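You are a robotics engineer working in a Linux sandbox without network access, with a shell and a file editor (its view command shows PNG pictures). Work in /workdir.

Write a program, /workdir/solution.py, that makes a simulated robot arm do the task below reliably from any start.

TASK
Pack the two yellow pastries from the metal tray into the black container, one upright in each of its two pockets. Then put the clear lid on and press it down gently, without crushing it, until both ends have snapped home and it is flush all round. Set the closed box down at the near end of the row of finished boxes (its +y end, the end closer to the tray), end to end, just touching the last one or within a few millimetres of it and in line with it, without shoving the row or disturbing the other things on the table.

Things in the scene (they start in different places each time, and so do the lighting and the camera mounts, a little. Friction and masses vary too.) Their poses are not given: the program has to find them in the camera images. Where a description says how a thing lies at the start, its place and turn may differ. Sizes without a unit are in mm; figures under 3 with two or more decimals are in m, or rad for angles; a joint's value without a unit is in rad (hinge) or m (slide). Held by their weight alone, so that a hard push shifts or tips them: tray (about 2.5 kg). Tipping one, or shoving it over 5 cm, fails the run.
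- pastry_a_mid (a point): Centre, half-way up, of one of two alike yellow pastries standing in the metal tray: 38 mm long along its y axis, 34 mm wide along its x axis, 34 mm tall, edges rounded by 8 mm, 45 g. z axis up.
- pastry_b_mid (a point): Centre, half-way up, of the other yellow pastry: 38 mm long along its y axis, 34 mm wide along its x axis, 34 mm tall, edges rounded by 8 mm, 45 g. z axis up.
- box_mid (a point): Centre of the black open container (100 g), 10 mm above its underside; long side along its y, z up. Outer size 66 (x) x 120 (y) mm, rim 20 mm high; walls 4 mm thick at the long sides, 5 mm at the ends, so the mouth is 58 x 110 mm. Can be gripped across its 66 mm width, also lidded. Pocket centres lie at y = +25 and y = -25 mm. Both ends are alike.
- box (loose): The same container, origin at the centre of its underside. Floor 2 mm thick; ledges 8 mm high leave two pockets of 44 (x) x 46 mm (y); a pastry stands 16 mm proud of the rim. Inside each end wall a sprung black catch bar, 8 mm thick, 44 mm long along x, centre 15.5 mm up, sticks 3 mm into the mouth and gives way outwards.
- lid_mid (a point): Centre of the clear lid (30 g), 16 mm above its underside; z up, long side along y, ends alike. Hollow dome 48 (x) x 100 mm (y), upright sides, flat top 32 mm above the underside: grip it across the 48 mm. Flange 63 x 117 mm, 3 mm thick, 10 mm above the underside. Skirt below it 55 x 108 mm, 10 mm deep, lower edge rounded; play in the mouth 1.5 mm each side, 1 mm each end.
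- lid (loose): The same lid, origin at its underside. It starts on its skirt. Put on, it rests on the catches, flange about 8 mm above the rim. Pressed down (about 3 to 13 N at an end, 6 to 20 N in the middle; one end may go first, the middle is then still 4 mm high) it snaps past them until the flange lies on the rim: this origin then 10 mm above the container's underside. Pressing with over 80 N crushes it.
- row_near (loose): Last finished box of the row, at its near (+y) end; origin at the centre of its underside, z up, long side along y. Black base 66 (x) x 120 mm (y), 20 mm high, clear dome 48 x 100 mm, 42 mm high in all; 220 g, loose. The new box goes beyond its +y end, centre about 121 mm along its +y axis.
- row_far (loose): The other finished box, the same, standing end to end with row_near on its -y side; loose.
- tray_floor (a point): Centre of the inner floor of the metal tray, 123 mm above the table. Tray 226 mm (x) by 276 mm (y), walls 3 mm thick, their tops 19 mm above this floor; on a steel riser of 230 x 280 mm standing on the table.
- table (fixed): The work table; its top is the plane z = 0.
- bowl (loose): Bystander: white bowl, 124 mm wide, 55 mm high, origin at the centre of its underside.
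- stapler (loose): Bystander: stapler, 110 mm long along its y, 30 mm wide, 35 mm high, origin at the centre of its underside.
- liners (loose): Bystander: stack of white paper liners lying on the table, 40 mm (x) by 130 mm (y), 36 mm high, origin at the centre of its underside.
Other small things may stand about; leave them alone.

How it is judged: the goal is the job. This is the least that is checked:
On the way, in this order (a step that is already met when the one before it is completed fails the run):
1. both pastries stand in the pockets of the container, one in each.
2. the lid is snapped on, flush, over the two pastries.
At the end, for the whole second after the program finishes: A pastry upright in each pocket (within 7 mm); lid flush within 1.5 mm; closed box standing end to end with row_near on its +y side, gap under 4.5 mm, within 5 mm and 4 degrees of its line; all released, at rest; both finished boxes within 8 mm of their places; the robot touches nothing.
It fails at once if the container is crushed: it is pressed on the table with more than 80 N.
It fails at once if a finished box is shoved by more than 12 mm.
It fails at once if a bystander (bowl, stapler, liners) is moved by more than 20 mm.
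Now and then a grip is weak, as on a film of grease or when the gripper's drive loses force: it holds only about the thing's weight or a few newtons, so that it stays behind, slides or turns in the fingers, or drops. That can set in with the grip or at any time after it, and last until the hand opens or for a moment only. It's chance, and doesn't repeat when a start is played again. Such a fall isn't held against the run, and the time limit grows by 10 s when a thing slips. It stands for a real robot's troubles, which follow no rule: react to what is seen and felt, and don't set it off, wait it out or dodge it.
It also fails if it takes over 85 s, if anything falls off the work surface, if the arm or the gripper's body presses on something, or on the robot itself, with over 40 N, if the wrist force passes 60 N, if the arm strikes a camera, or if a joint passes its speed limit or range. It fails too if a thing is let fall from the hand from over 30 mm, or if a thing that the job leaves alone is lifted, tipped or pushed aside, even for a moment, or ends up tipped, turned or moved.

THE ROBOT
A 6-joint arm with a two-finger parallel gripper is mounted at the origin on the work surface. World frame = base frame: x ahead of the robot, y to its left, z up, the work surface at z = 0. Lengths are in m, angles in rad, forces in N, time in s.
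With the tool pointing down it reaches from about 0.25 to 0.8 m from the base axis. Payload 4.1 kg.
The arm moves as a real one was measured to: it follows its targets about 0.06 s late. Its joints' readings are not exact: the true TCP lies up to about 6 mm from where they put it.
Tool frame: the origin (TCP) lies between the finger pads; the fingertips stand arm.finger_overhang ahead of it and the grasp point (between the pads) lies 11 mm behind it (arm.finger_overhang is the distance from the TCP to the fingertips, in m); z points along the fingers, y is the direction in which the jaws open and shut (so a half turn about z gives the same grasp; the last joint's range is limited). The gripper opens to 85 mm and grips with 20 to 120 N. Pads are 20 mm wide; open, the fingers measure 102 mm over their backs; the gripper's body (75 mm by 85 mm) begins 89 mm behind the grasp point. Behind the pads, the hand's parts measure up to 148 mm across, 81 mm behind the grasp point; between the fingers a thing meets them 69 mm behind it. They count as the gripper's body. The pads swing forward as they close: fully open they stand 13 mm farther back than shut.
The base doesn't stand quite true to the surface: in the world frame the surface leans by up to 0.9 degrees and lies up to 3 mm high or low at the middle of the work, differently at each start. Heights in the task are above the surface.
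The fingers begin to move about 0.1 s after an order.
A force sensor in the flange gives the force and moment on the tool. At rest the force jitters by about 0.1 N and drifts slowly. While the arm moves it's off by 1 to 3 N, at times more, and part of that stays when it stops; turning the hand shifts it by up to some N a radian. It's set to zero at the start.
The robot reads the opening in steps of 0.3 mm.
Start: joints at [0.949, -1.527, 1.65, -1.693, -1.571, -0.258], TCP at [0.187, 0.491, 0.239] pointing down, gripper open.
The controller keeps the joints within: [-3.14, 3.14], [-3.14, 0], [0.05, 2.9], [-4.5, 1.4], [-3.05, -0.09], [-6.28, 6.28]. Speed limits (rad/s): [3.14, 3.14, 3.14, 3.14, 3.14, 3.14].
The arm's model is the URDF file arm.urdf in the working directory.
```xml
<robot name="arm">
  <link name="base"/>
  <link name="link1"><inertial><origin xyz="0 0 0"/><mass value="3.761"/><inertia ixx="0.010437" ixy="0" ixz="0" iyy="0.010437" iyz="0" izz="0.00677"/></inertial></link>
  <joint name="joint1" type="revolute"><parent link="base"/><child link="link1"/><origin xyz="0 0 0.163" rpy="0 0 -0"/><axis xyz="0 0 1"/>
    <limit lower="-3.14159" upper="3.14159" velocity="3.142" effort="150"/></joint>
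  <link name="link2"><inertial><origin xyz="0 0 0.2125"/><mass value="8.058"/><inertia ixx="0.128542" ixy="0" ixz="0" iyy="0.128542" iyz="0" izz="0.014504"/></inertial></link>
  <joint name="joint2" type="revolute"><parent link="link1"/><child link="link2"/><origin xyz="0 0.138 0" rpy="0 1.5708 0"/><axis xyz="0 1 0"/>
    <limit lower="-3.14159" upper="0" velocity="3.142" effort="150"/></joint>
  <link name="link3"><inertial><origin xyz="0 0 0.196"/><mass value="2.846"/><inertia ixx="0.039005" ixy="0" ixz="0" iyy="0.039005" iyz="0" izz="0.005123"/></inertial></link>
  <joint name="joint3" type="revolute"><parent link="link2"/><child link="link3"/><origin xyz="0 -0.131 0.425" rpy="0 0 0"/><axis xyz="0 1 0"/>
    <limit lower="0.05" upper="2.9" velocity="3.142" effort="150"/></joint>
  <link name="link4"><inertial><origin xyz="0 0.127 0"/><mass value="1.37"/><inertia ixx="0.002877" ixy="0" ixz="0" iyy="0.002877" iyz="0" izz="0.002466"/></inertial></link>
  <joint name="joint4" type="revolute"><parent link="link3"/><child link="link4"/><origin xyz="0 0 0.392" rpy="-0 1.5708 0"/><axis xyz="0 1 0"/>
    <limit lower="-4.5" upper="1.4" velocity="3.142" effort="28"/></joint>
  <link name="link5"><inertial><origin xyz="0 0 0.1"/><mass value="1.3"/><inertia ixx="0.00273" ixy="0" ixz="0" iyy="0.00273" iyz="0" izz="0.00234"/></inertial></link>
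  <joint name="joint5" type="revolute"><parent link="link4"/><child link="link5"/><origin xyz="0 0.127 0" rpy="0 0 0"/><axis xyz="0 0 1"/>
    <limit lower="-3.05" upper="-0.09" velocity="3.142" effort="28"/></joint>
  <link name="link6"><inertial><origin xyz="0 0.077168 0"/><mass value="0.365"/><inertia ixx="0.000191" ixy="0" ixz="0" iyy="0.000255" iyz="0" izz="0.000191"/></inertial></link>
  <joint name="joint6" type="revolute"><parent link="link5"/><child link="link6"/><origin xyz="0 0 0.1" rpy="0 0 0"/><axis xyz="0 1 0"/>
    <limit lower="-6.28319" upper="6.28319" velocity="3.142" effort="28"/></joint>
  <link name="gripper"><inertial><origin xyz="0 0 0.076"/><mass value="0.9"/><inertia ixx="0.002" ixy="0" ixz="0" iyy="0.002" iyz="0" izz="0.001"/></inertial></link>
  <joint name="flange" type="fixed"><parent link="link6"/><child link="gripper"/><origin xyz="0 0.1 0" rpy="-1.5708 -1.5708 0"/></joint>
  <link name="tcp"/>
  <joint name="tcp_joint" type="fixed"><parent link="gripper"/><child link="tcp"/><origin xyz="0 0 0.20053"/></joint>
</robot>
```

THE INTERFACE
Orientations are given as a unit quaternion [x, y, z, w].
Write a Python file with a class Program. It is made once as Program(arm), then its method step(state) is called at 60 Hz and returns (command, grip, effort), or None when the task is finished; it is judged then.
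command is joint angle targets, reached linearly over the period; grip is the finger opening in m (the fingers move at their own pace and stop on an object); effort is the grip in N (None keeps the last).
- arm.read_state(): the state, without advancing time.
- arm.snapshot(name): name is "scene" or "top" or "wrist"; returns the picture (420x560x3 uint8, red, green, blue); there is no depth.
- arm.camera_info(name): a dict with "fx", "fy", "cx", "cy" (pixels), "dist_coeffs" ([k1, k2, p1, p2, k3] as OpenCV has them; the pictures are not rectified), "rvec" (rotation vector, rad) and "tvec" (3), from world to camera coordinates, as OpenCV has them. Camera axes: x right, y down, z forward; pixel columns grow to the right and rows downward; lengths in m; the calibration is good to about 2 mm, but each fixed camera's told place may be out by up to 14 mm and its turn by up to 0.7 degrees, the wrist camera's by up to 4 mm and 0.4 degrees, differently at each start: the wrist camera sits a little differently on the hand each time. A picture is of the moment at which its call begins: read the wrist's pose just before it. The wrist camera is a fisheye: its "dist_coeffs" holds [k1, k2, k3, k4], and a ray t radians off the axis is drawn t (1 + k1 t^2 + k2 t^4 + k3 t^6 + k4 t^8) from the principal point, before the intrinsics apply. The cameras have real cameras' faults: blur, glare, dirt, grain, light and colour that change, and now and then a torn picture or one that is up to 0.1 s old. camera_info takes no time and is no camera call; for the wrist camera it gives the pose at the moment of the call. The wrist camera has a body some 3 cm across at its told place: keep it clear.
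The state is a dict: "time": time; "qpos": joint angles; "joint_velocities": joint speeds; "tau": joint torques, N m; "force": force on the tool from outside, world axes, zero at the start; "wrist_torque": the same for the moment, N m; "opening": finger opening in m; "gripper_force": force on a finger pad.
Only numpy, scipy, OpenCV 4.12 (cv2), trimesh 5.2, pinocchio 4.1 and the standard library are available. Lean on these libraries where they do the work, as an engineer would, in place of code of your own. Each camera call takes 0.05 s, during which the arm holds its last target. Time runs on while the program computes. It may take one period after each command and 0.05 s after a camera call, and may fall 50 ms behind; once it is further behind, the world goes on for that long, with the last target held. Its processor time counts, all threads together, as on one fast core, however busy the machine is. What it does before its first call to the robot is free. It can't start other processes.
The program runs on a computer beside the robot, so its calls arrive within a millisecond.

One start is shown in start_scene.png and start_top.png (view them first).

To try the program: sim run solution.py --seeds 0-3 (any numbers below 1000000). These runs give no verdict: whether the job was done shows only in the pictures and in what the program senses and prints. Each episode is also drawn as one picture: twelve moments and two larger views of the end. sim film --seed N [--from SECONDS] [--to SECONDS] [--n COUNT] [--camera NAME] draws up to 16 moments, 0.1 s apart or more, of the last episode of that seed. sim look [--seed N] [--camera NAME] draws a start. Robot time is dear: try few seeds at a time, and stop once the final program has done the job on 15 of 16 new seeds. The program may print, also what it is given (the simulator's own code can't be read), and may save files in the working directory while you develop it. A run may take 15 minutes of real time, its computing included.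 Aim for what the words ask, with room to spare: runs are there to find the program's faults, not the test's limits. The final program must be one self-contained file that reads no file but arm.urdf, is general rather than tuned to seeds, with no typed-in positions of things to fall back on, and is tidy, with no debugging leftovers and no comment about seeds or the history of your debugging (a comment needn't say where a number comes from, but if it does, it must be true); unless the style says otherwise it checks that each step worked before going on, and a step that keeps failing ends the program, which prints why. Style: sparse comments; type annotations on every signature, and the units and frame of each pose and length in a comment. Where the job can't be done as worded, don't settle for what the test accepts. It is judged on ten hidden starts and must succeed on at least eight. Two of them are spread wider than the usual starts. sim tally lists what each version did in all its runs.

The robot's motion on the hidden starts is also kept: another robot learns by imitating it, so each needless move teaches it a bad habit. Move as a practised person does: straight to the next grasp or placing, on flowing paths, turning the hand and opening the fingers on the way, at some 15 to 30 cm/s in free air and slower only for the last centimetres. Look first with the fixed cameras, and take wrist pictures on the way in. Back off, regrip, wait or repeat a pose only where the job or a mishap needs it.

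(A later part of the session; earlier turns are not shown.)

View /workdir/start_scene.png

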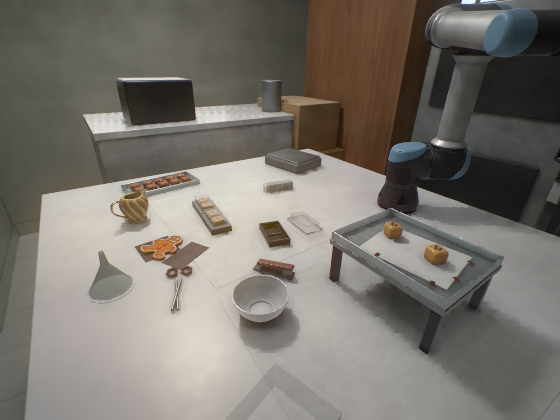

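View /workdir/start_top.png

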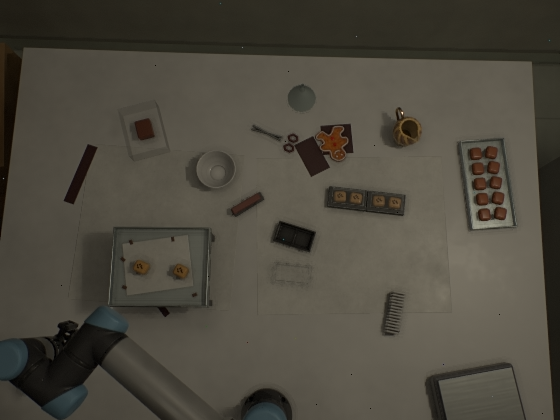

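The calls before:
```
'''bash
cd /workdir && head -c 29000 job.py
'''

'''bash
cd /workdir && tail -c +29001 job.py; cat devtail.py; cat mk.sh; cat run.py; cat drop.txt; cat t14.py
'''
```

```text

UP = np.array([0.0, 0, 1])
FRONT = np.array([0.0, -1, 0])  # the side of a thing that faces the wrist camera, in its own frame
TRAY_TOP = 0.16  # m, what the hand must clear over the tray and the pastries in it
ROOM = 0.010  # m, wanted between the hand and the tray
MARKED = 0.17  # least strength of the marks on a pastry's top
ATTEMPTS = 6


class Program:
    def __init__(self, arm: Any) -> None:
        self.arm = arm
        self.kinematics = Kinematics()
        self.state = arm.read_state()
        self.joints = np.array(self.state["qpos"])
        start = self.kinematics.forward(self.joints)
        self.path = Path(np.array([*start[:3, 3], yaw_of(start), 0]))
        self.grip, self.effort = 0.085, 30.0  # m, N
        self.forces: deque[Array] = deque(maxlen=9)  # N, world
        self.chores: deque[Steps] = deque()  # picture searches that run while the hand moves
        self.mount = np.eye(4)  # correction of the wrist camera's told pose, tool frame
        self.drift = np.zeros(3)  # m, world: from where the top camera puts a thing to where it is

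        # World poses. The tray's is on the table; `row` is the nearer finished box as the top camera sees it.
        self.tray = self.box = self.row = np.eye(4)
        self.pastries: list[Array] = []  # still waiting in the tray
        self.box_heights: list[float] = []  # m, world z of the table under the container, as measured
        self.box_in_doubt = False  # the lid may have shifted the container
        self.lid_sightings: list[list[tuple[float, Array]]] = []  # per picture: (strength, pose)
        self.empty = [-POCKET_Y, POCKET_Y]  # m, container's y

        # The thing being worked on.
        self.thing = np.eye(4)  # where it was last known to be
        self.astray = False  # it has to be looked for
        self.held: Array | None = None  # its pose in the tool frame, while it is in the hand
        self.grasp = PASTRY_GRASP
        self.width = 0.0  # m, the opening read when it was gripped
        self.source = self.path.stance  # where it was gripped
        self.steps = self.job()

    def step(self, state: dict[str, Any]) -> tuple[Array, float, float] | None:
        self.state = state
        self.forces.append(np.array(state["force"]))
        try:
            next(self.steps)
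        except StopIteration:
            return None
        except Failure as failure:
            print(f"Stopped: {failure}.")
            return None
        self.joints = self.kinematics.inverse(tool_pose(self.path.advance()), self.joints)
        return self.joints, self.grip, self.effort

    def job(self) -> Steps:
        yield from self.persist("finding the things", self.survey)
        while self.empty:
            self.thing, self.astray = self.pastries.pop(0), False
            yield from self.persist("packing a pastry", self.pack)
        yield from self.wait(lambda: not self.chores)
        self.thing, self.astray = self.likeliest_lid(), False
        yield from self.persist("putting the lid on", self.cover)
        self.thing, self.astray = self.box, False
        yield from self.persist("adding the box to the row", self.stow)

    def persist(self, name: str, attempt: Callable[[], Steps]) -> Steps:
        trouble = None
        for _ in range(ATTEMPTS):
            try:
                if trouble:
                    yield from self.back_off()
                return (yield from attempt())
            except Mishap as mishap:
                trouble, self.astray = mishap, True
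                print(f"While {name}: {mishap}.")
        raise Failure(f"{name} keeps failing: {trouble}")

    # ------------------------------------------------------------ sensing

    @property
    def tool(self) -> Array:
        return self.kinematics.forward(self.state["qpos"])

    @property
    def table(self) -> float:
        """World z (m) of the table under the container."""
        return float(np.median(self.box_heights or [0.0]))

    def wait(self, done: Callable[[], bool], touching: bool = False) -> Steps:
        """Let the hand move on until `done`, watching for a slip and, unless `touching`, for a knock."""
        while not done():
            if self.held is not None and self.state["opening"] < self.width - 0.006:
                self.thing, self.held = self.tool @ self.held, None
                self.path.divert(self.path.lead, FAST)
                raise Mishap("it slipped in the fingers")
            jump = self.forces[-1] - self.forces[0]
            if not touching and (jump[2] > 10 or np.hypot(*jump[:2]) > 18):
                self.path.halt(stance_of(self.tool))
                self.settle_forces()
                raise Mishap("the hand knocked against something")
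            if self.chores and next(self.chores[0], True):
                self.chores.popleft()
            yield

    def settle_forces(self) -> None:
        """Take the present force as no knock."""
        self.forces.extend([self.forces[-1]] * self.forces.maxlen)

    def pause(self, seconds: float, touching: bool = False) -> Steps:
        until = self.state["time"] + seconds
        yield from self.wait(lambda: self.state["time"] >= until, touching)

    def look(self) -> View:
        state = self.arm.read_state()
        view = View(self.arm.camera_info("wrist"), self.arm.snapshot("wrist"))
        view.tool = self.kinematics.forward(state["qpos"])
        view.pose = view.tool @ self.mount @ between(view.tool, view.pose)
        view.hide_hand(state["opening"])
        return view

    def look_from(self, stance: Array) -> Steps:
        self.travel(stance)
        yield from self.wait(lambda: self.path.still)
        yield from self.pause(0.15)
        return self.look()

    def measure(self, view: View, model: Model, guesses: list[Array], *spans: Sequence[float],
                least: float, name: str) -> Steps:
        pose, quality = yield from best_fit(view, model, guesses, *spans)
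        self.note(name, view, model, pose, quality, guesses[0])  #DEV
        if quality < least:
            raise Mishap(f"cannot make out {name}")
        return pose

    # ------------------------------------------------------------ moving

    def room(self, stance: Array) -> float:
        """Level distance (m) from the tray to those parts of the hand and its load that are below its top."""
        points = HAND_POINTS
        if self.held is not None:
            points = np.vstack([points, ring(*self.grasp.half, 0.022)])
        points = apply(tool_pose(stance), points)
        return float(outside(self.tray, TRAY_HALF, points[points[:, 2] < TRAY_TOP]).min(initial=1.0))

    def roomy_tilt(self, grasp: Grasp, *places: Array) -> float:
        """The least tilt (rad) that keeps the hand off the tray with the thing at each of these poses."""
        return max((0.0, -0.1, 0.1, -0.2, 0.2), key=lambda tilt: min(
            ROOM, *(self.room(grasp_stance(place, grasp, tilt)) for place in places)) - 0.015 * abs(tilt))

    def travel(self, goal: Array, height: float = 0.0) -> None:
        """Head for a stance, first rising to `height` (m, world z), and over the tray if it is in the way."""
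        start = at_height(self.path.end, max(self.path.end[2], height))
        self.path.add(start, FAST)
        line = np.linspace(start, goal, 2 + int(np.linalg.norm((goal - start)[:3]) / 0.012))
        rooms = np.array([self.room(stance) for stance in line])
        blocked = np.flatnonzero(rooms <= max(min(0.02, rooms[0] / 2, rooms[-1] / 2), 0))
        if len(blocked):
            for k in (max(blocked[0] - 2, 0), min(blocked[-1] + 2, len(line) - 1)):
                self.path.add(at_height(line[k], max(line[k][2], TRAY_TOP + 0.032)), FAST)
        self.path.add(goal, FAST)

    def come_in(self, goal: Array, stop: float, height: float = 0.0) -> Steps:
        """Come down towards a point `stop` (m) above a stance, and take a wrist picture on the way."""
        self.travel(raised(goal, stop + 0.032), height)
        self.path.add(raised(goal, stop), SLOW)
        yield from self.wait(lambda: len(self.path.waypoints) <= 1)
        yield from self.pause(0.42)
        return self.look()

    def lower(self, goal: Array, force: float) -> Steps:
        """Finish the path and creep on to a stance, until the hand is pushed up by `force` (N).

        Returns how far (m) it sank after the first light touch, or None if it met no such force.
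        """
        zero = np.median(self.forces, axis=0)[2]
        self.path.add(goal, CREEP)
        yield from self.wait(lambda: self.path.still or self.state["force"][2] - zero > 2.5, touching=True)
        touch = self.tool[2, 3]
        yield from self.wait(lambda: self.path.still or self.state["force"][2] - zero > force, touching=True)
        give = None if self.path.still else touch - self.tool[2, 3]
        self.say("lower", give and round(give * 1e3, 1), f"{(self.tool[2, 3] - goal[2]) * 1e3:.1f}")  #DEV
        self.path.halt(self.path.stance)
        self.settle_forces()
        return give

    def take(self, thing: Array, grasp: Grasp, tilt: float, above: float) -> Steps:
        """Line up `above` (m) over a thing, sink and grip it; off its middle if the tray is in the way."""
        self.thing, self.grasp = thing, grasp
        aside = max((0.0, 0.005, -0.005, 0.01, -0.01), key=lambda x: min(
            ROOM, self.room(grasp_stance(thing @ frame([x, 0, 0]), grasp, tilt))) - 0.3 * abs(x))
        aside = float(np.clip(aside, (grasp.width - 0.078) / 2, (0.078 - grasp.width) / 2))
        self.grip = min(grasp.opening + 2 * abs(aside), 0.085)
        centred = level(thing, thing[2, 3]) if lean(thing) > 0.5 else thing
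        centred = centred @ frame([aside, 0, 0])
        self.source = grasp_stance(centred, grasp, tilt)
        self.say("take", f"tilt={tilt} aside={aside} room={self.room(self.source):.3f}")  #DEV
        if self.path.lead[2] > self.source[2] + above:
            self.path.divert(raised(self.source, above), BRISK)
        else:
            self.path.divert(at_height(self.source, self.path.lead[2]), SLOW)
        self.path.add(self.source, 1.5 * SLOW)
        yield from self.wait(lambda: not self.path.waypoints)
        yield from self.pause(0.13)
        self.grip, self.effort = 0.0, grasp.effort
        until = self.state["time"] + 0.9
        yield from self.wait(
            lambda: self.state["gripper_force"] > 0.7 * grasp.effort or self.state["time"] > until, touching=True)
        yield from self.pause(0.03, touching=True)
        self.settle_forces()
        self.width = self.state["opening"]
        self.say("grip", f"{self.width * 1e3:.1f} {self.state['gripper_force']:.1f}")  #DEV
        if not -0.007 < self.width - grasp.width < 0.008:
            raise Mishap(f"the fingers closed to {self.width * 1000:.0f} mm")
        if self.state["gripper_force"] < 0.5 * grasp.effort:
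            raise Mishap("the grip is weak")
        self.held, self.astray = between(tool_pose(self.source), centred), False

    def carrying_to(self, place: Array) -> Array:
        """The stance that puts the held thing at a pose."""
        return stance_of(place @ np.linalg.inv(self.held))

    def release(self, opening: float) -> Steps:
        if self.held is not None:
            self.thing, self.held = self.tool @ self.held, None
        free = min(self.state["opening"] + 0.002, opening - 0.001)
        self.grip = opening
        until = self.state["time"] + 0.6
        yield from self.wait(lambda: self.state["opening"] > free or self.state["time"] > until, touching=True)
        self.settle_forces()

    def back_off(self) -> Steps:
        """After a mishap: put down anything half held, open the fingers if so, and get clear."""
        if self.held is None and self.grip == 0:
            yield from self.pause(0.25, touching=True)
            caught = self.state["opening"] > 0.02 and self.state["gripper_force"] > 1
            if caught and np.linalg.norm((self.path.end - self.source)[:3]) > 0.003:
                self.travel(raised(self.source, 0.035))
                yield from self.wait(lambda: self.path.still)
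                yield from self.lower(raised(self.source, -0.005), 4)
                self.thing = moved(self.thing, [*(self.source[:2] - self.thing[:2, 3]), 0])
            yield from self.release(max(self.state["opening"] + 0.006, self.grasp.width + 0.006))
        self.path.add(raised(self.path.end, 0.03), BRISK)
        yield from self.wait(lambda: not self.path.waypoints, touching=True)

    # ------------------------------------------------------------ first look

    def survey(self) -> Steps:
        top = View(self.arm.camera_info("top"), np.mean([self.arm.snapshot("top") for _ in range(2)], axis=0))
        scene = View(self.arm.camera_info("scene"), self.arm.snapshot("scene"))
        self.mount = np.eye(4)
        wrist = self.look()
        sight, wrist.clear = wrist.clear, np.ones_like(wrist.clear)
        pads, quality = fit(wrist, pads_model, wrist.tool, [0.007, 0.007, 0.007, 0, 0, 0.008])
        self.note("pads", wrist, pads_model, pads, quality, wrist.tool)  #DEV
        self.put("top", (top.info, top.rgb, scene.info, scene.rgb))  #DEV
        if quality < 0.3:
            raise Mishap("cannot make out the finger pads")
        self.mount = between(pads, wrist.tool)
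        wrist.pose, wrist.clear = wrist.tool @ np.linalg.solve(pads, wrist.pose), sight

        # Only spots at the tray's height are put in the same place by two cameras.
        z = TRAY_FLOOR + PASTRY_HALF[2]
        others = [spot for view in (wrist, scene) for spot in yellow_spots(view, WORKSPACE, z, 5)]
        spots = sorted(((value + sum(v for v, other in others if apart(pose, other) < 0.05), pose)
                        for value, pose in yellow_spots(top, WORKSPACE, z + 0.01, 4)
                        if np.hypot(*pose[:2, 3]) < REACH), key=lambda spot: -spot[0])[:2]
        self.say("spots", [(round(v, 2), p[:2, 3] * 1e3) for v, p in spots])  #DEV
        if len(spots) < 2 or spots[1][0] < 0.15:
            raise Mishap("cannot see two pastries in the tray")
        rough = sorted((level(pose, z) for _, pose in spots), key=lambda pose: apart(pose, wrist.tool))
        shifts = [other[:3, 3] - pose[:3, 3] for pose in rough for value, other in others[:5]
                  if value > 0.05 and apart(pose, other) < 0.045]
        self.drift = np.mean(shifts, axis=0) if shifts else np.zeros(3)
        self.pastries = [moved(pose, self.drift) for pose in rough]
        self.grip = PASTRY_GRASP.opening
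        self.path.add(raised(grasp_stance(self.pastries[0], PASTRY_GRASP), 0.065), FAST)

        area = Area(tuple(np.mean([pose[:2, 3] for pose in rough], axis=0)), (0.22, 0.24))
        trays = yield from search(area, [log_grey(top, area, TRAY_RIM)], tray_score, 2)
        middle = frame([*area.centre, 0])
        self.tray = moved(next((pose for _, pose in trays if apart(pose, middle) < 0.07), middle), self.drift)
        self.chores.append(self.find_the_rest(top, scene))

    def find_the_rest(self, top: View, scene: View) -> Steps:
        rows = yield from search(WORKSPACE, [WORKSPACE.picture(top, top.yellow, 0.035)], row_score)
        self.say("rows", [round(v, 3) for v, _ in rows])  #DEV
        if rows[0][0] < 0.02:
            raise Failure("cannot see the row of finished boxes")
        ends = [pose @ frame([0, ROW_PITCH / 2, 0]) for pose in turns(rows[0][1], (0, 180))]
        self.row = min(ends, key=lambda pose: apart(pose, self.tray))
        boxes = yield from search(WORKSPACE, [log_grey(top, WORKSPACE, 0.015)], box_score, 2)
        boxes = [(value * np.clip((REACH - np.hypot(*pose[:2, 3])) / 0.1, 0.1, 1), pose) for value, pose in boxes
                 if outside(rows[0][1], (BOX_HALF[0], ROW_PITCH), pose[:3, 3]) > 0.02]
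        self.say("boxes", sorted([round(float(v), 2) for v, _ in boxes])[-2:])  #DEV
        value, box = max(boxes, key=lambda item: item[0], default=(0.0, None))
        if value < 0.1:
            raise Failure("cannot see the container")
        self.box = moved(box, self.drift)
        self.chores.extend([self.spot_lid(top, self.drift.copy(), 1.0), self.spot_lid(scene, np.zeros(3), 0.7)])

    def spot_lid(self, view: View, shift: Array, trust: float) -> Steps:
        """Note where a picture may show the lid; `shift` (m, world) corrects the camera's told place."""
        wrist = view.lens is cv2.fisheye
        if wrist:
            view.hide(apply(self.tray, pieces(ring(*TRAY_HALF, TRAY_RIM), 0.04)[:, 0]))
        area = Area((WORKSPACE.centre[0], self.box[1, 3]), (0.28, 0.42))
        sightings = []
        for value, pose in (yield from search(area, lid_maps(view, area), lid_score, 2)):
            pose = moved(pose, shift)
            taken = ((self.tray, TRAY_HALF), (self.box, BOX_HALF),
                     (moved(self.row, self.drift) @ frame([0, -ROW_PITCH / 2, 0]), (BOX_HALF[0], ROW_PITCH)))
            if (value < 0.005 or np.hypot(*pose[:2, 3]) > REACH - 0.05
                    or any(outside(*place, pose[:3, 3]) < 0.025 for place in taken)):
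                continue
            if wrist:
                pose, quality = fit(view, lid_model, level(pose, self.table), [0.008, 0.008, 0, 0, 0, 0.1])
                value *= np.interp(quality, (0.25, 0.4), (0.5, 1.5))
                yield
            sightings.append((trust * max(value - 0.005, 0), pose))
        self.say("lid?", wrist, [(round(v * 1e3), (p[:2, 3] * 1e3).astype(int).tolist()) for v, p in sightings[:4]])  #DEV
        self.lid_sightings.append(sightings)

    def likeliest_lid(self) -> Array:
        def support(sighting: tuple[float, Array]) -> float:
            return 0.1 * sighting[0] + sum(
                max((value for value, pose in picture if apart(pose, sighting[1]) < 0.04), default=0.0)
                for picture in self.lid_sightings)

        sightings = [sighting for picture in self.lid_sightings for sighting in picture]
        if not sightings:
            raise Failure("cannot see the lid")
        return level(max(sightings, key=support)[1], self.table)

    # ------------------------------------------------------------ pastries

    def pocket(self, y: float) -> Array:
        """Pose of a pastry standing in the pocket at the container's y (m)."""
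        return self.box @ frame([0, y, BOX_FLOOR + PASTRY_HALF[2]])

    def pack(self) -> Steps:
        if self.held is None and self.astray:
            if (yield from self.rescue_pastry()):
                return
        elif self.held is None:
            yield from self.fetch_pastry()
        yield from self.place_pastry()

    def measure_pastry(self, view: View, guess: Array, name: str = "the pastry") -> Steps:
        spans = [0.014, 0.014, 0, 0, 0, 0.3], [0.003, 0.003, 0, 0, 0, 0.1]
        pose = yield from self.measure(
            view, pastry_model, turns(guess, (15, -15, 45, -45, 75, -75)), *spans, least=0.15, name=name)
        return level(pose, pose[2, 3])

    def fetch_pastry(self) -> Steps:
        guess = self.thing
        view = yield from self.come_in(grasp_stance(guess, PASTRY_GRASP), 0.033)
        pastry = yield from self.measure_pastry(view, guess)
        if self.pastries:
            shift = pastry[:3, 3] - guess[:3, 3]
            self.drift = self.drift + shift
            self.tray, self.box, self.pastries[0] = (moved(p, shift) for p in (self.tray, self.box, self.pastries[0]))
            self.chores.append(self.preview_pastry(view))
        else:
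            self.chores.append(self.spot_lid(view, np.zeros(3), 1.0))
        yield from self.take(pastry, PASTRY_GRASP, self.roomy_tilt(PASTRY_GRASP, self.pocket(self.empty[0])), 0.024)

    def preview_pastry(self, view: View) -> Steps:
        """Measure the waiting pastry, so that the hand can turn to it on the way."""
        guesses = turns(self.pastries[0], (15, -15, 45, -45, 75, -75))
        pose, quality = yield from best_fit(view, pastry_model, guesses, [0.008, 0.008, 0, 0, 0, 0.3])
        self.note("other", view, pastry_model, pose, quality, self.pastries[0])  #DEV
        if quality > 0.3 and abs(yaw_of(pose)) < 0.9:
            self.pastries[0] = pose

    def measure_box(self, view: View, reach: float) -> Steps:
        """Update the container's pose, believed right within `reach` (m)."""
        box = yield from self.measure(
            view, box_model, [self.box], [reach, reach, 0, 0, 0, 8 * reach], [0.004, 0.004, 0.012, 0, 0, 0.03],
            least=0.28, name="the container")
        self.box_heights.append(box[2, 3])
        self.box = level(box, self.table)

    def place_pastry(self) -> Steps:
        y = self.empty[0]
        view = yield from self.come_in(self.carrying_to(self.pocket(y)), 0.045, self.source[2] + 0.05)
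        seen, quality = fit(view, pastry_model, view.tool @ self.held, [0, 0, 0.014, 0, 0, 0])
        self.note("held", view, pastry_model, seen, quality, view.tool @ self.held)  #DEV
        if quality > 0.25 and seen[2, 3] < (view.tool @ self.held)[2, 3]:
            self.held = between(view.tool, seen)
        view.hide(apply(seen, 1.1 * PASTRY_SURFACE))
        guess, first = self.box, not self.box_heights
        yield from self.measure_box(view, 0.022)
        if first:
            self.drift = self.drift + (self.box[:3, 3] - guess[:3, 3]) * [1, 1, 0]
            self.chores.append(self.spot_lid(view, np.zeros(3), 1.0))
        goal = self.carrying_to(self.pocket(y))
        self.path.divert(raised(goal, 0.024), BRISK)
        self.path.add(raised(goal, 0.006), SLOW)
        yield from self.lower(raised(goal, -0.008), 4)
        if self.tool[2, 3] > goal[2] + 0.011:
            raise Mishap("the pastry did not go into its pocket")
        yield from self.release(self.state["opening"] + 0.008)

        self.path.add(raised(goal, 0.075), BRISK)
        yield from self.wait(lambda: self.path.stance[2] > goal[2] + 0.016)
        self.grip = PASTRY_GRASP.opening if self.pastries else LID_GRASP.opening
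        yield from self.wait(lambda: self.path.stance[2] > goal[2] + 0.042)
        view = self.look()
        yield from self.measure_box(view, 0.007)
        if not self.is_packed(view, y):
            raise Mishap("the pastry does not stand in its pocket")
        self.empty.remove(y)

    def is_packed(self, view: View, y: float) -> bool:
        pocket = moved(self.pocket(y), [0, 0, self.box_heights[-1] - self.table])
        pastry, quality = fit(view, pastry_model, pocket, [0.008, 0.008, 0, 0, 0, 0.3])
        self.note(f"packed {marks(view, pastry, UP):.2f}", view, pastry_model, pastry, quality, pocket)  #DEV
        centred = np.abs(between(pocket, pastry)[:2, 3]).max() < 0.0062
        return bool(quality > 0.2 and centred and marks(view, pastry, UP) > MARKED)

    def other_pastries(self) -> list[Array]:
        return self.pastries + [self.pocket(y) for y in (-POCKET_Y, POCKET_Y) if y not in self.empty]

    def find_pastry(self) -> Steps:
        """Look for a pastry that has fallen; returns its rough pose."""
        near = self.thing
        self.grip = 0.07
        for x, y in ((0, 0), (0, 0.12), (0, -0.14), (0.1, 0), (-0.1, 0)):
            place = moved(near, [x, y, 0])[:3, 3]
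            z = 0.22 if outside(self.tray, TRAY_HALF, place) < 0.12 else 0.14
            view = yield from self.look_from(np.array([*place[:2], z, self.path.end[3], 0]))
            for other in self.other_pastries():
                view.hide(apply(other, 1.1 * PASTRY_SURFACE))
            area = Area(tuple(place[:2]), (0.24, 0.24))
            spots = [spot for spot in yellow_spots(view, area, TRAY_FLOOR + PASTRY_HALF[2], 3)
                     if outside(self.tray, TRAY_HALF, spot[1][:3, 3]) == 0]
            row = moved(self.row, self.drift)
            view.hide(apply(self.tray, pieces(ring(*TRAY_HALF, TRAY_RIM), 0.04)[:, 0]))
            view.hide(apply(row, cuboid((-0.03, 0.03), (-0.18, -0.06, 0.06), (0.02, 0.04))))
            spots += [spot for spot in yellow_spots(view, area, self.table + 0.02, 3)
                      if np.hypot(*spot[1][:2, 3]) < REACH - 0.03]
            self.say("fallen?", [(round(v, 2), p[:3, 3] * 1e3) for v, p in spots])  #DEV
            value, spot = max(spots, key=lambda item: item[0], default=(0.0, near))
            if value > 0.035:
                return spot
        raise Mishap("cannot find the fallen pastry")

    def finger_room(self, pastry: Array) -> float:
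        """Least distance (m) from the hand, about to grip a pastry, to the things known to stand about."""
        stance = grasp_stance(pastry, PASTRY_GRASP)
        fingers = apply(tool_pose(stance), cuboid((-0.01, 0.01), (-0.037, 0.037), (0.0,)))
        things = [(other, PASTRY_HALF[:2]) for other in self.other_pastries()]
        if pastry[2, 3] > TRAY_FLOOR:
            walls = (np.subtract(TRAY_HALF, 0.005) - np.abs(apply(np.linalg.inv(self.tray), fingers)[:, :2])).min()
            return min([walls, *(outside(*thing, fingers).min() for thing in things)])
        things.append((moved(self.row, self.drift) @ frame([0, -ROW_PITCH / 2, 0]), (BOX_HALF[0], ROW_PITCH)))
        if outside(self.box, BOX_HALF, pastry[:3, 3]) > 0.005:
            things.append((self.box, BOX_HALF))
        return min(self.room(stance), *(outside(*thing, fingers).min() for thing in things))

    def rescue_pastry(self) -> Steps:
        """Get a fallen pastry upright into the hand; returns True if it turns out to be in a pocket."""
        self.thing = yield from self.find_pastry()
        while True:
            in_tray = self.thing[2, 3] > TRAY_FLOOR
            in_box = not in_tray and outside(self.box, BOX_HALF, self.thing[:3, 3]) < 0.005
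            guess = self.thing if in_tray else level(self.thing, self.table + (0.026 if in_box else PASTRY_HALF[2]))
            hover = raised(grasp_stance(guess, PASTRY_GRASP), 0.065)
            view = yield from self.look_from(hover)
            if apart(guess, self.box) < 0.1 and not in_tray:
                yield from self.measure_box(view, 0.015)
                for y in self.empty:
                    if self.is_packed(view, y):
                        self.empty.remove(y)
                        return True
            pastry = self.thing = yield from self.measure_pastry(view, guess)
            sides = sorted(turns(pastry, (0, 90, -90, 180)), key=lambda side: abs(yaw_of(side)))
            handiest = max(sides[:3], key=lambda side: min(self.finger_room(side), 0.012) - 0.002 * abs(yaw_of(side)))
            grasp = replace(PASTRY_GRASP, opening=0.06, tips=-0.001 if in_box else PASTRY_GRASP.tips)
            if marks(view, pastry, UP) > MARKED:
                yield from self.take(handiest, grasp, self.roomy_tilt(grasp, handiest) * (not in_tray), 0.03)
                return False

            # It has tumbled. Find the side that is its top, and roll that side up in the tray.
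            open_ground = in_tray or (not in_box and outside(self.tray, TRAY_HALF, pastry[:3, 3]) > 0.13)
            top = next((side for side in sides if marks(view, side, FRONT) > MARKED), None)
            for side in turns(sides[0], (90, 0, -90, 180)) if open_ground else []:
                if top is None:
                    view = yield from self.look_from(raised(grasp_stance(side @ frame([0, -0.04, 0]), grasp), 0.055))
                    side = fit(view, pastry_model, side, [0.004, 0.004, 0, 0, 0, 0.1])[0]
                    self.note(f"side {marks(view, side, FRONT):.2f}", view, pastry_model, side, 0)  #DEV
                    top = side if marks(view, side, FRONT) > MARKED else None
            roll = top is not None and self.finger_room(top) > 0.003
            side = top if roll else handiest
            self.say("tumbled", top is not None, roll)  #DEV
            self.travel(raised(grasp_stance(side, grasp), 0.05))
            yield from self.wait(lambda: not self.path.waypoints)
            yield from self.take(side, grasp, self.roomy_tilt(grasp, side) * (not in_tray), 0.03)
            yield from self.set_in_tray(roll or (top is None and open_ground))

    def set_in_tray(self, roll: bool) -> Steps:
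        """Put the held pastry on a free part of the tray; to roll it, tip it past its balance first."""
        def crowding(spot: Array) -> float:
            behind = np.linspace(spot[:2, 3], 0.7 * spot[:2, 3], 8)  # where the tilted hand lies
            return max((-np.linalg.norm(behind - other[:2, 3], axis=1).min() for other in self.pastries), default=0)

        z = TRAY_FLOOR + PASTRY_HALF[2]
        spot = min((self.tray @ frame([0, y, z]) for y in (0, -0.06, 0.06)), key=crowding)
        yaw = np.arctan2(spot[1, 3], spot[0, 3]) if roll else self.path.end[3]
        goal = np.array([*spot[:2, 3], z + 0.003, yaw, np.radians(60) if roll else self.source[4]])
        self.travel(raised(goal, 0.05) * [1, 1, 1, 1, 0], self.source[2] + 0.05)
        self.path.add(raised(goal, 0.035), BRISK)
        self.path.add(raised(goal, 0.014), SLOW)
        yield from se
```

```text
lf.wait(lambda: not self.path.waypoints)
        yield from self.pause(0.2)
        yield from self.lower(raised(goal, -0.012), 4)
        yield from self.release(0.06)
        self.thing = level(moved(frame([0, 0, 0], yaw + np.pi / 2), spot[:3, 3]), z)
        self.path.add(raised(goal, 0.05), BRISK)

    # ------------------------------------------------------------ lid

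    def relocate(self, model: Model, heights: list[float], name: str) -> Steps:
        """Find the lid or the closed box near where it was lost, lying at one of these heights (m, world z)."""
        near = level(self.thing, self.table)
        self.grip = 0.085
        stance = at_height(grasp_stance(near, LID_GRASP), self.table + 0.11)
        view = yield from self.look_from(stance)
        guesses = [level(pose, z) @ frame([x, y, 0]) for z in heights for pose in turns(near, (0, -18, 18))
                   for x in (0, -0.03, 0.03) for y in (0, -0.03, 0.03)]
        if model is lid_model:
            area = Area(tuple(near[:2, 3]), (0.2, 0.2))
            guesses += [level(pose, self.table) for _, pose in (yield from search(area, lid_maps(view, area), lid_score))]
        fits = []
        for guess in guesses:
            fits.append(fit(view, model, guess, [0.016, 0.016, 0, 0, 0, 0.17]))
            yield
        likely = [pose for pose, _ in sorted(fits, key=lambda item: -item[1])[:4]]
        flat, quality = yield from best_fit(view, model, likely, [0.004, 0.004, 0.01, 0, 0, 0.05])
        self.note("flat", view, model, flat, quality)  #DEV
        if quality > 0.42:
            return view, flat
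        tilted = [pose @ nudge([0, 0, 0, a, b, 0]) for pose in likely
                  for a, b in ((0, 0), (0.17, 0), (-0.17, 0), (0, 0.25), (0, -0.25))]
        spans = [0.006, 0.006, 0.012, 0, 0, 0.08], [0.003, 0.003, 0.006, 0.1, 0.14, 0.03]
        return view, (yield from self.measure(view, model, tilted, *spans, least=0.28, name=name))

    def check_hold(self, view: View, model: Model, name: str) -> Steps:
        """Measure how the lid or the box sits in the fingers; only a clearly better fit proves a slide or swing."""
        expected = view.tool @ self.held
        span = [0.002, 0.002, 0.003, 0, 0, 0.015]
        pose, quality = yield from best_fit(view, model, [expected], span)
        self.note("hold", view, model, pose, quality, expected)  #DEV
        slid = [moved(expected, [0, 0, -drop]) for drop in (0.005, 0.01)]
        other, better = yield from best_fit(view, model, slid, span)
        if better > quality + 0.06:
            self.note("slid", view, model, other, better, expected)  #DEV
            pose, quality = other, better
        if quality < 0.3:
            swung = [expected @ nudge([0, 0, 0, angle, 0, 0]) for angle in np.linspace(-0.36, 0.36, 7)]
            spans = [0.002, 0.01, 0.012, 0.07, 0, 0], [0.002, 0.002, 0.003, 0.04, 0, 0.015]
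            other, better = yield from best_fit(view, model, swung, *spans)
            self.note("swung", view, model, other, better, expected)  #DEV
            if better > 0.42:
                pose, quality = other, better
        if quality < 0.18:
            raise Mishap(f"cannot make out {name} in the hand")
        self.held = between(view.tool, pose)

    def cover(self) -> Steps:
        if self.held is None and self.astray:
            heights = [self.table] + [self.table + BOX_RIM] * (apart(self.thing, self.box) < 0.12)
            try:
                view, lid = yield from self.relocate(lid_model, heights, "the lid")
            except Mishap:
                self.rule_out_lid()
                raise
            off = between(self.box, lid)
            self.box_in_doubt |= apart(self.box, lid) < 0.1
            yield from self.take(lid, replace(LID_GRASP, opening=0.072), self.roomy_tilt(LID_GRASP, lid, self.box), 0.03)
            if np.abs(off[:2, 3]).max() < 0.002 and abs(yaw_of(off)) < 0.03 and off[2, 3] < 0.0215:
                return (yield from self.press(self.carrying_to(self.box @ frame([0, 0, LID_SEATED]))))
        elif self.held is None:
            tilt = self.roomy_tilt(LID_GRASP, self.thing, self.box)
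            view = yield from self.come_in(grasp_stance(self.thing, LID_GRASP, tilt), 0.038, self.table + 0.085)
            spans = [0.014, 0.014, 0, 0, 0, 0.1], [0.003, 0.003, 0.007, 0, 0, 0.03]
            lid = yield from self.measure(view, lid_model, [self.thing], *spans, least=0.33, name="the lid")
            yield from self.take(lid, LID_GRASP, self.roomy_tilt(LID_GRASP, lid, self.box), 0.022)

        seat = self.carrying_to(self.box @ frame([0, 0, LID_SEATED]))
        height = seat[2] + TALLEST_BYSTANDER - 0.003
        if self.box_in_doubt:
            aside = max((self.carrying_to(self.box @ frame([x, 0, 0.075])) for x in (0.07, -0.07)), key=self.room)
            self.path.add(at_height(self.path.end, max(self.path.end[2], height)), BRISK)
            yield from self.measure_box((yield from self.look_from(aside)), 0.012)
            seat = self.carrying_to(self.box @ frame([0, 0, LID_SEATED]))
        view = yield from self.come_in(seat, 0.02, height)
        self.box_in_doubt = True
        yield from self.check_hold(view, lid_model, "the lid")
        seat = self.carrying_to(self.box @ frame([0, 0, LID_SEATED]))
        self.path.divert(raised(seat, 0.019), SLOW)
        self.path.add(raised(seat, 0.014), SLOW)
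        yield from self.press(seat)

    def rule_out_lid(self) -> None:
        """If the lid is not where it was first believed to be, turn to the next best sighting."""
        if self.grasp is PASTRY_GRASP or self.grasp.width == PASTRY_GRASP.width:
            self.lid_sightings = [[sighting for sighting in picture if apart(sighting[1], self.thing) > 0.05]
                                  for picture in self.lid_sightings]
            self.thing = self.likeliest_lid()

    def press(self, seat: Array) -> Steps:
        """Push the held lid down until it stops hard, let go, and check that it lies flush."""
        give = yield from self.lower(raised(seat, -0.013), 28)
        home = give is not None and (give > 0.0065 or self.tool[2, 3] < seat[2] + 0.003)
        self.path.add(raised(self.path.end, 0.002), CREEP)
        yield from self.release(BOX_GRASP.opening)
        yield from self.pause(0.12, touching=True)
        spans = [0.003, 0.003, 0.007, 0, 0, 0.03], [0.001, 0.001, 0.003, 0.06, 0, 0.01]
        guess = self.box @ frame([0, 0, 0.001 if home else 0.008])
        closed = yield from self.measure(self.look(), closed_model, [guess], *spans, least=0.22, name="the lid")
        self.thing = closed @ frame([0, 0, LID_SEATED])
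        if not home or closed[2, 3] > self.table + 0.0065 or lean(closed) > 0.055:
            raise Mishap("the lid is not flush")
        self.box = level(closed, self.table)

    # ------------------------------------------------------------ closed box

    def stow(self) -> Steps:
        if self.held is None:
            box = self.thing
            if self.astray:
                _, box = yield from self.relocate(closed_model, [self.table], "the closed box")
            yield from self.take(box, BOX_GRASP, self.roomy_tilt(BOX_GRASP, box), 0.03)
        row = level(moved(self.row, self.drift), self.table)

        def slot(gap: float) -> Array:
            return self.carrying_to(row @ frame([0, 2 * BOX_HALF[1] + gap, 0]))

        view = yield from self.come_in(slot(0.016), 0.026, self.source[2] + TALLEST_BYSTANDER + 0.005)
        yield from self.check_hold(view, closed_model, "the box")
        view.hide(apply(view.tool @ self.held, BOX_CORNERS))
        spans = [0.018, 0.018, 0, 0, 0, 0.1], [0.004, 0.004, 0.012, 0, 0, 0.03]
        row = yield from self.measure(view, finished_model, [row], *spans, least=0.3, name="the row")
        self.row = moved(row, -self.drift)
        goal = slot(0.0012)
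        self.path.divert(raised(slot(0.006), 0.022), 1.5 * SLOW)
        self.path.add(raised(slot(0.002), 0.006), SLOW)
        self.path.add(raised(goal, 0.004), CREEP)
        yield from self.lower(raised(goal, -0.009), 4)
        if self.tool[2, 3] > goal[2] + 0.012:
            raise Mishap("the box came down on something")
        yield from self.release(0.075)

        self.path.add(raised(goal, 0.065), BRISK)
        yield from self.wait(lambda: self.path.still)
        yield from self.pause(0.05)
        view = self.look()
        span = [0.005, 0.005, 0.006, 0, 0, 0.05]
        row = yield from self.measure(view, finished_model, [row], span, least=0.3, name="the row")
        wanted = row @ frame([0, 2 * BOX_HALF[1], 0])
        box = self.thing = yield from self.measure(view, closed_model, [wanted], span, least=0.3, name="the box")
        off = between(wanted, box)
        if abs(off[0, 3]) > 0.0035 or off[1, 3] > 0.0035 or abs(yaw_of(off)) > np.radians(3):
            raise Mishap("the box is not in line with the row")

import pickle as _pk, uuid as _uu, time as _tm
_Base=Program;_vi=View.__init__
def _init(s,info,image):
    _vi(s,info,image);s.rgb=np.asarray(image).astype(np.uint8);s.info=info
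View.__init__=_init
np.set_printoptions(precision=1,suppress=True,linewidth=200)
class Program(_Base):
    def __init__(s,arm):
        f=f'data/{_uu.uuid4().hex}.pkl';s.file=open(f,'wb',buffering=0);print('DUMP',f);_Base.__init__(s,arm)
    def put(s,*a): s.file.write(_pk.dumps(a))
    def say(s,*a): print(f"{s.state['time']:.2f}",*a)
    def note(s,name,view,model,pose,q,ref=None):
        d='' if ref is None else (between(ref,pose)[:3,3]*1e3,np.degrees(pin.log3(between(ref,pose)[:3,:3])))
        s.say(name,pose[:3,3]*1e3,f'{np.degrees(yaw_of(pose)):.1f} q={q:.2f}',*d)
        s.put('note',(name,view.info,view.rgb,view.pose,view.tool,view.clear.copy(),model.__name__,pose,q,ref))
    def step(s,st):
        t=_tm.process_time()
        try: r=_Base.step(s,st)
        except Exception:
            import traceback;print(traceback.format_exc());r=None
        if r is not None: r=s.drop(st,r)
        s.put('log',(st,s.path.stance.copy(),s.grip,_tm.process_time()-t))
        return r
    grips=0;was=False;t0=0;until=0;plan=eval(open('drop.txt').read())
    def drop(s,st,r):
        now=s.held is not None
        if now and not s.was: s.grips+=1;s.t0=st['time']
        s.was=now
        if now and s.grips in s.plan and st['time']>s.t0+s.plan[s.grips]:
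            s.plan.pop(s.grips);s.until=st['time']+.2;s.wide=st['opening']+.005;s.say('TEST DROP at',s.tool[:3,3]*1e3)
        return (r[0],s.wide,r[2]) if st['time']<s.until else r
cat core.py job.py devtail.py > dev.py; cat core.py job.py | grep -v '#DEV' > solution.py; python3 -c "import dev, solution"
import subprocess,sys,re,os
prog,seeds,tag=sys.argv[1:4]
out=subprocess.run(['sim','run',prog,'--seeds',seeds]+sys.argv[4:],capture_output=True,text=True)
seed=None
for l in (out.stdout+out.stderr).splitlines():
    m=re.match(r'seed (\d+):',l)
    if m: seed=int(m[1])
    m=re.search(r'DUMP (\S+)',l)
    if m: os.rename(m[1],f'data/{tag}_{seed}.pkl')
    else: print(l)
{1:1.2}
from t10 import *
V=[]
for f in [f'd_{i}' for i in range(8)]+['x_8','x_9','x_10']:
    N=[n for n in read(f,'note') if n[0] in('the pastry','other')]
    for n in (N[:2] if f[0]=='x' else N):
        if n[7][2,3]>.1: V.append((f,load(n),level(n[7],.14)))
def even(view,pose,S_,n):
    line=silhouette(view,pose,S_);along=np.r_[0,np.cumsum(np.linalg.norm(np.diff(line,axis=0),axis=1))]
    e=np.stack([np.interp(np.linspace(0,along[-1],n+1),along,a) for a in line.T],1);return np.stack([e[:-1],e[1:]],1)
TOP=PASTRY_SURFACE[PASTRY_SURFACE[:,2]>0]
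def chroma(v):
    if not hasattr(v,'c'):
        w=np.median(v.rgb[60:300:6,100:460:6].reshape(-1,3),0)+1;r,g,b=cv2.split((v.rgb/w).astype(np.float32));v.c=(r-b)/(r+b+.1)
    return v.c
def soft(c): 
    def f(p):
        x=np.maximum(-gaussian_filter1d(p,1/SAMPLE,order=1)/SAMPLE,0);return x/(x+c)
    return f
M={'sil':pastry_model,'top':lambda v,T:Edges(even(v,T,TOP,28),v.warm,warm_inside),
'both':lambda v,T:Edges(np.vstack([even(v,T,TOP,20),even(v,T,PASTRY_SURFACE,21)]),v.warm,warm_inside),
'silc':lambda v,T:Edges(even(v,T,PASTRY_SURFACE,28),chroma(v),soft(.02)),
'bothc':lambda v,T:Edges(np.vstack([even(v,T,TOP,20),even(v,T,PASTRY_SURFACE,21)]),chroma(v),soft(.02))}
for zs in (0,.012):
  for k,m in M.items():
    mg=[];Z=[];Q=[]
    for f,v,T in V:
        y=(yaw_of(T)+np.pi/4)%(np.pi/2)-np.pi/4;T=frame(T[:3,3],y)
        r=[fin(best_fit(v,m,[t],[.005,.005,zs,0,0,.2])) for t in turns(T,(0,90))];mg.append(r[0][1]-r[1][1]);Z.append(r[0][0][2,3]*1e3-140);Q.append(r[0][1])
    mg=np.array(mg);print(zs,k,'wrong',(mg<0).sum(),'of',len(mg),'margin',np.percentile(mg,[0,10,50])*100,'q',np.percentile(Q,[0,50])*100)
    if zs: print('     z',np.round(Z).astype(int))
print([f for f,_,_ in V])
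```

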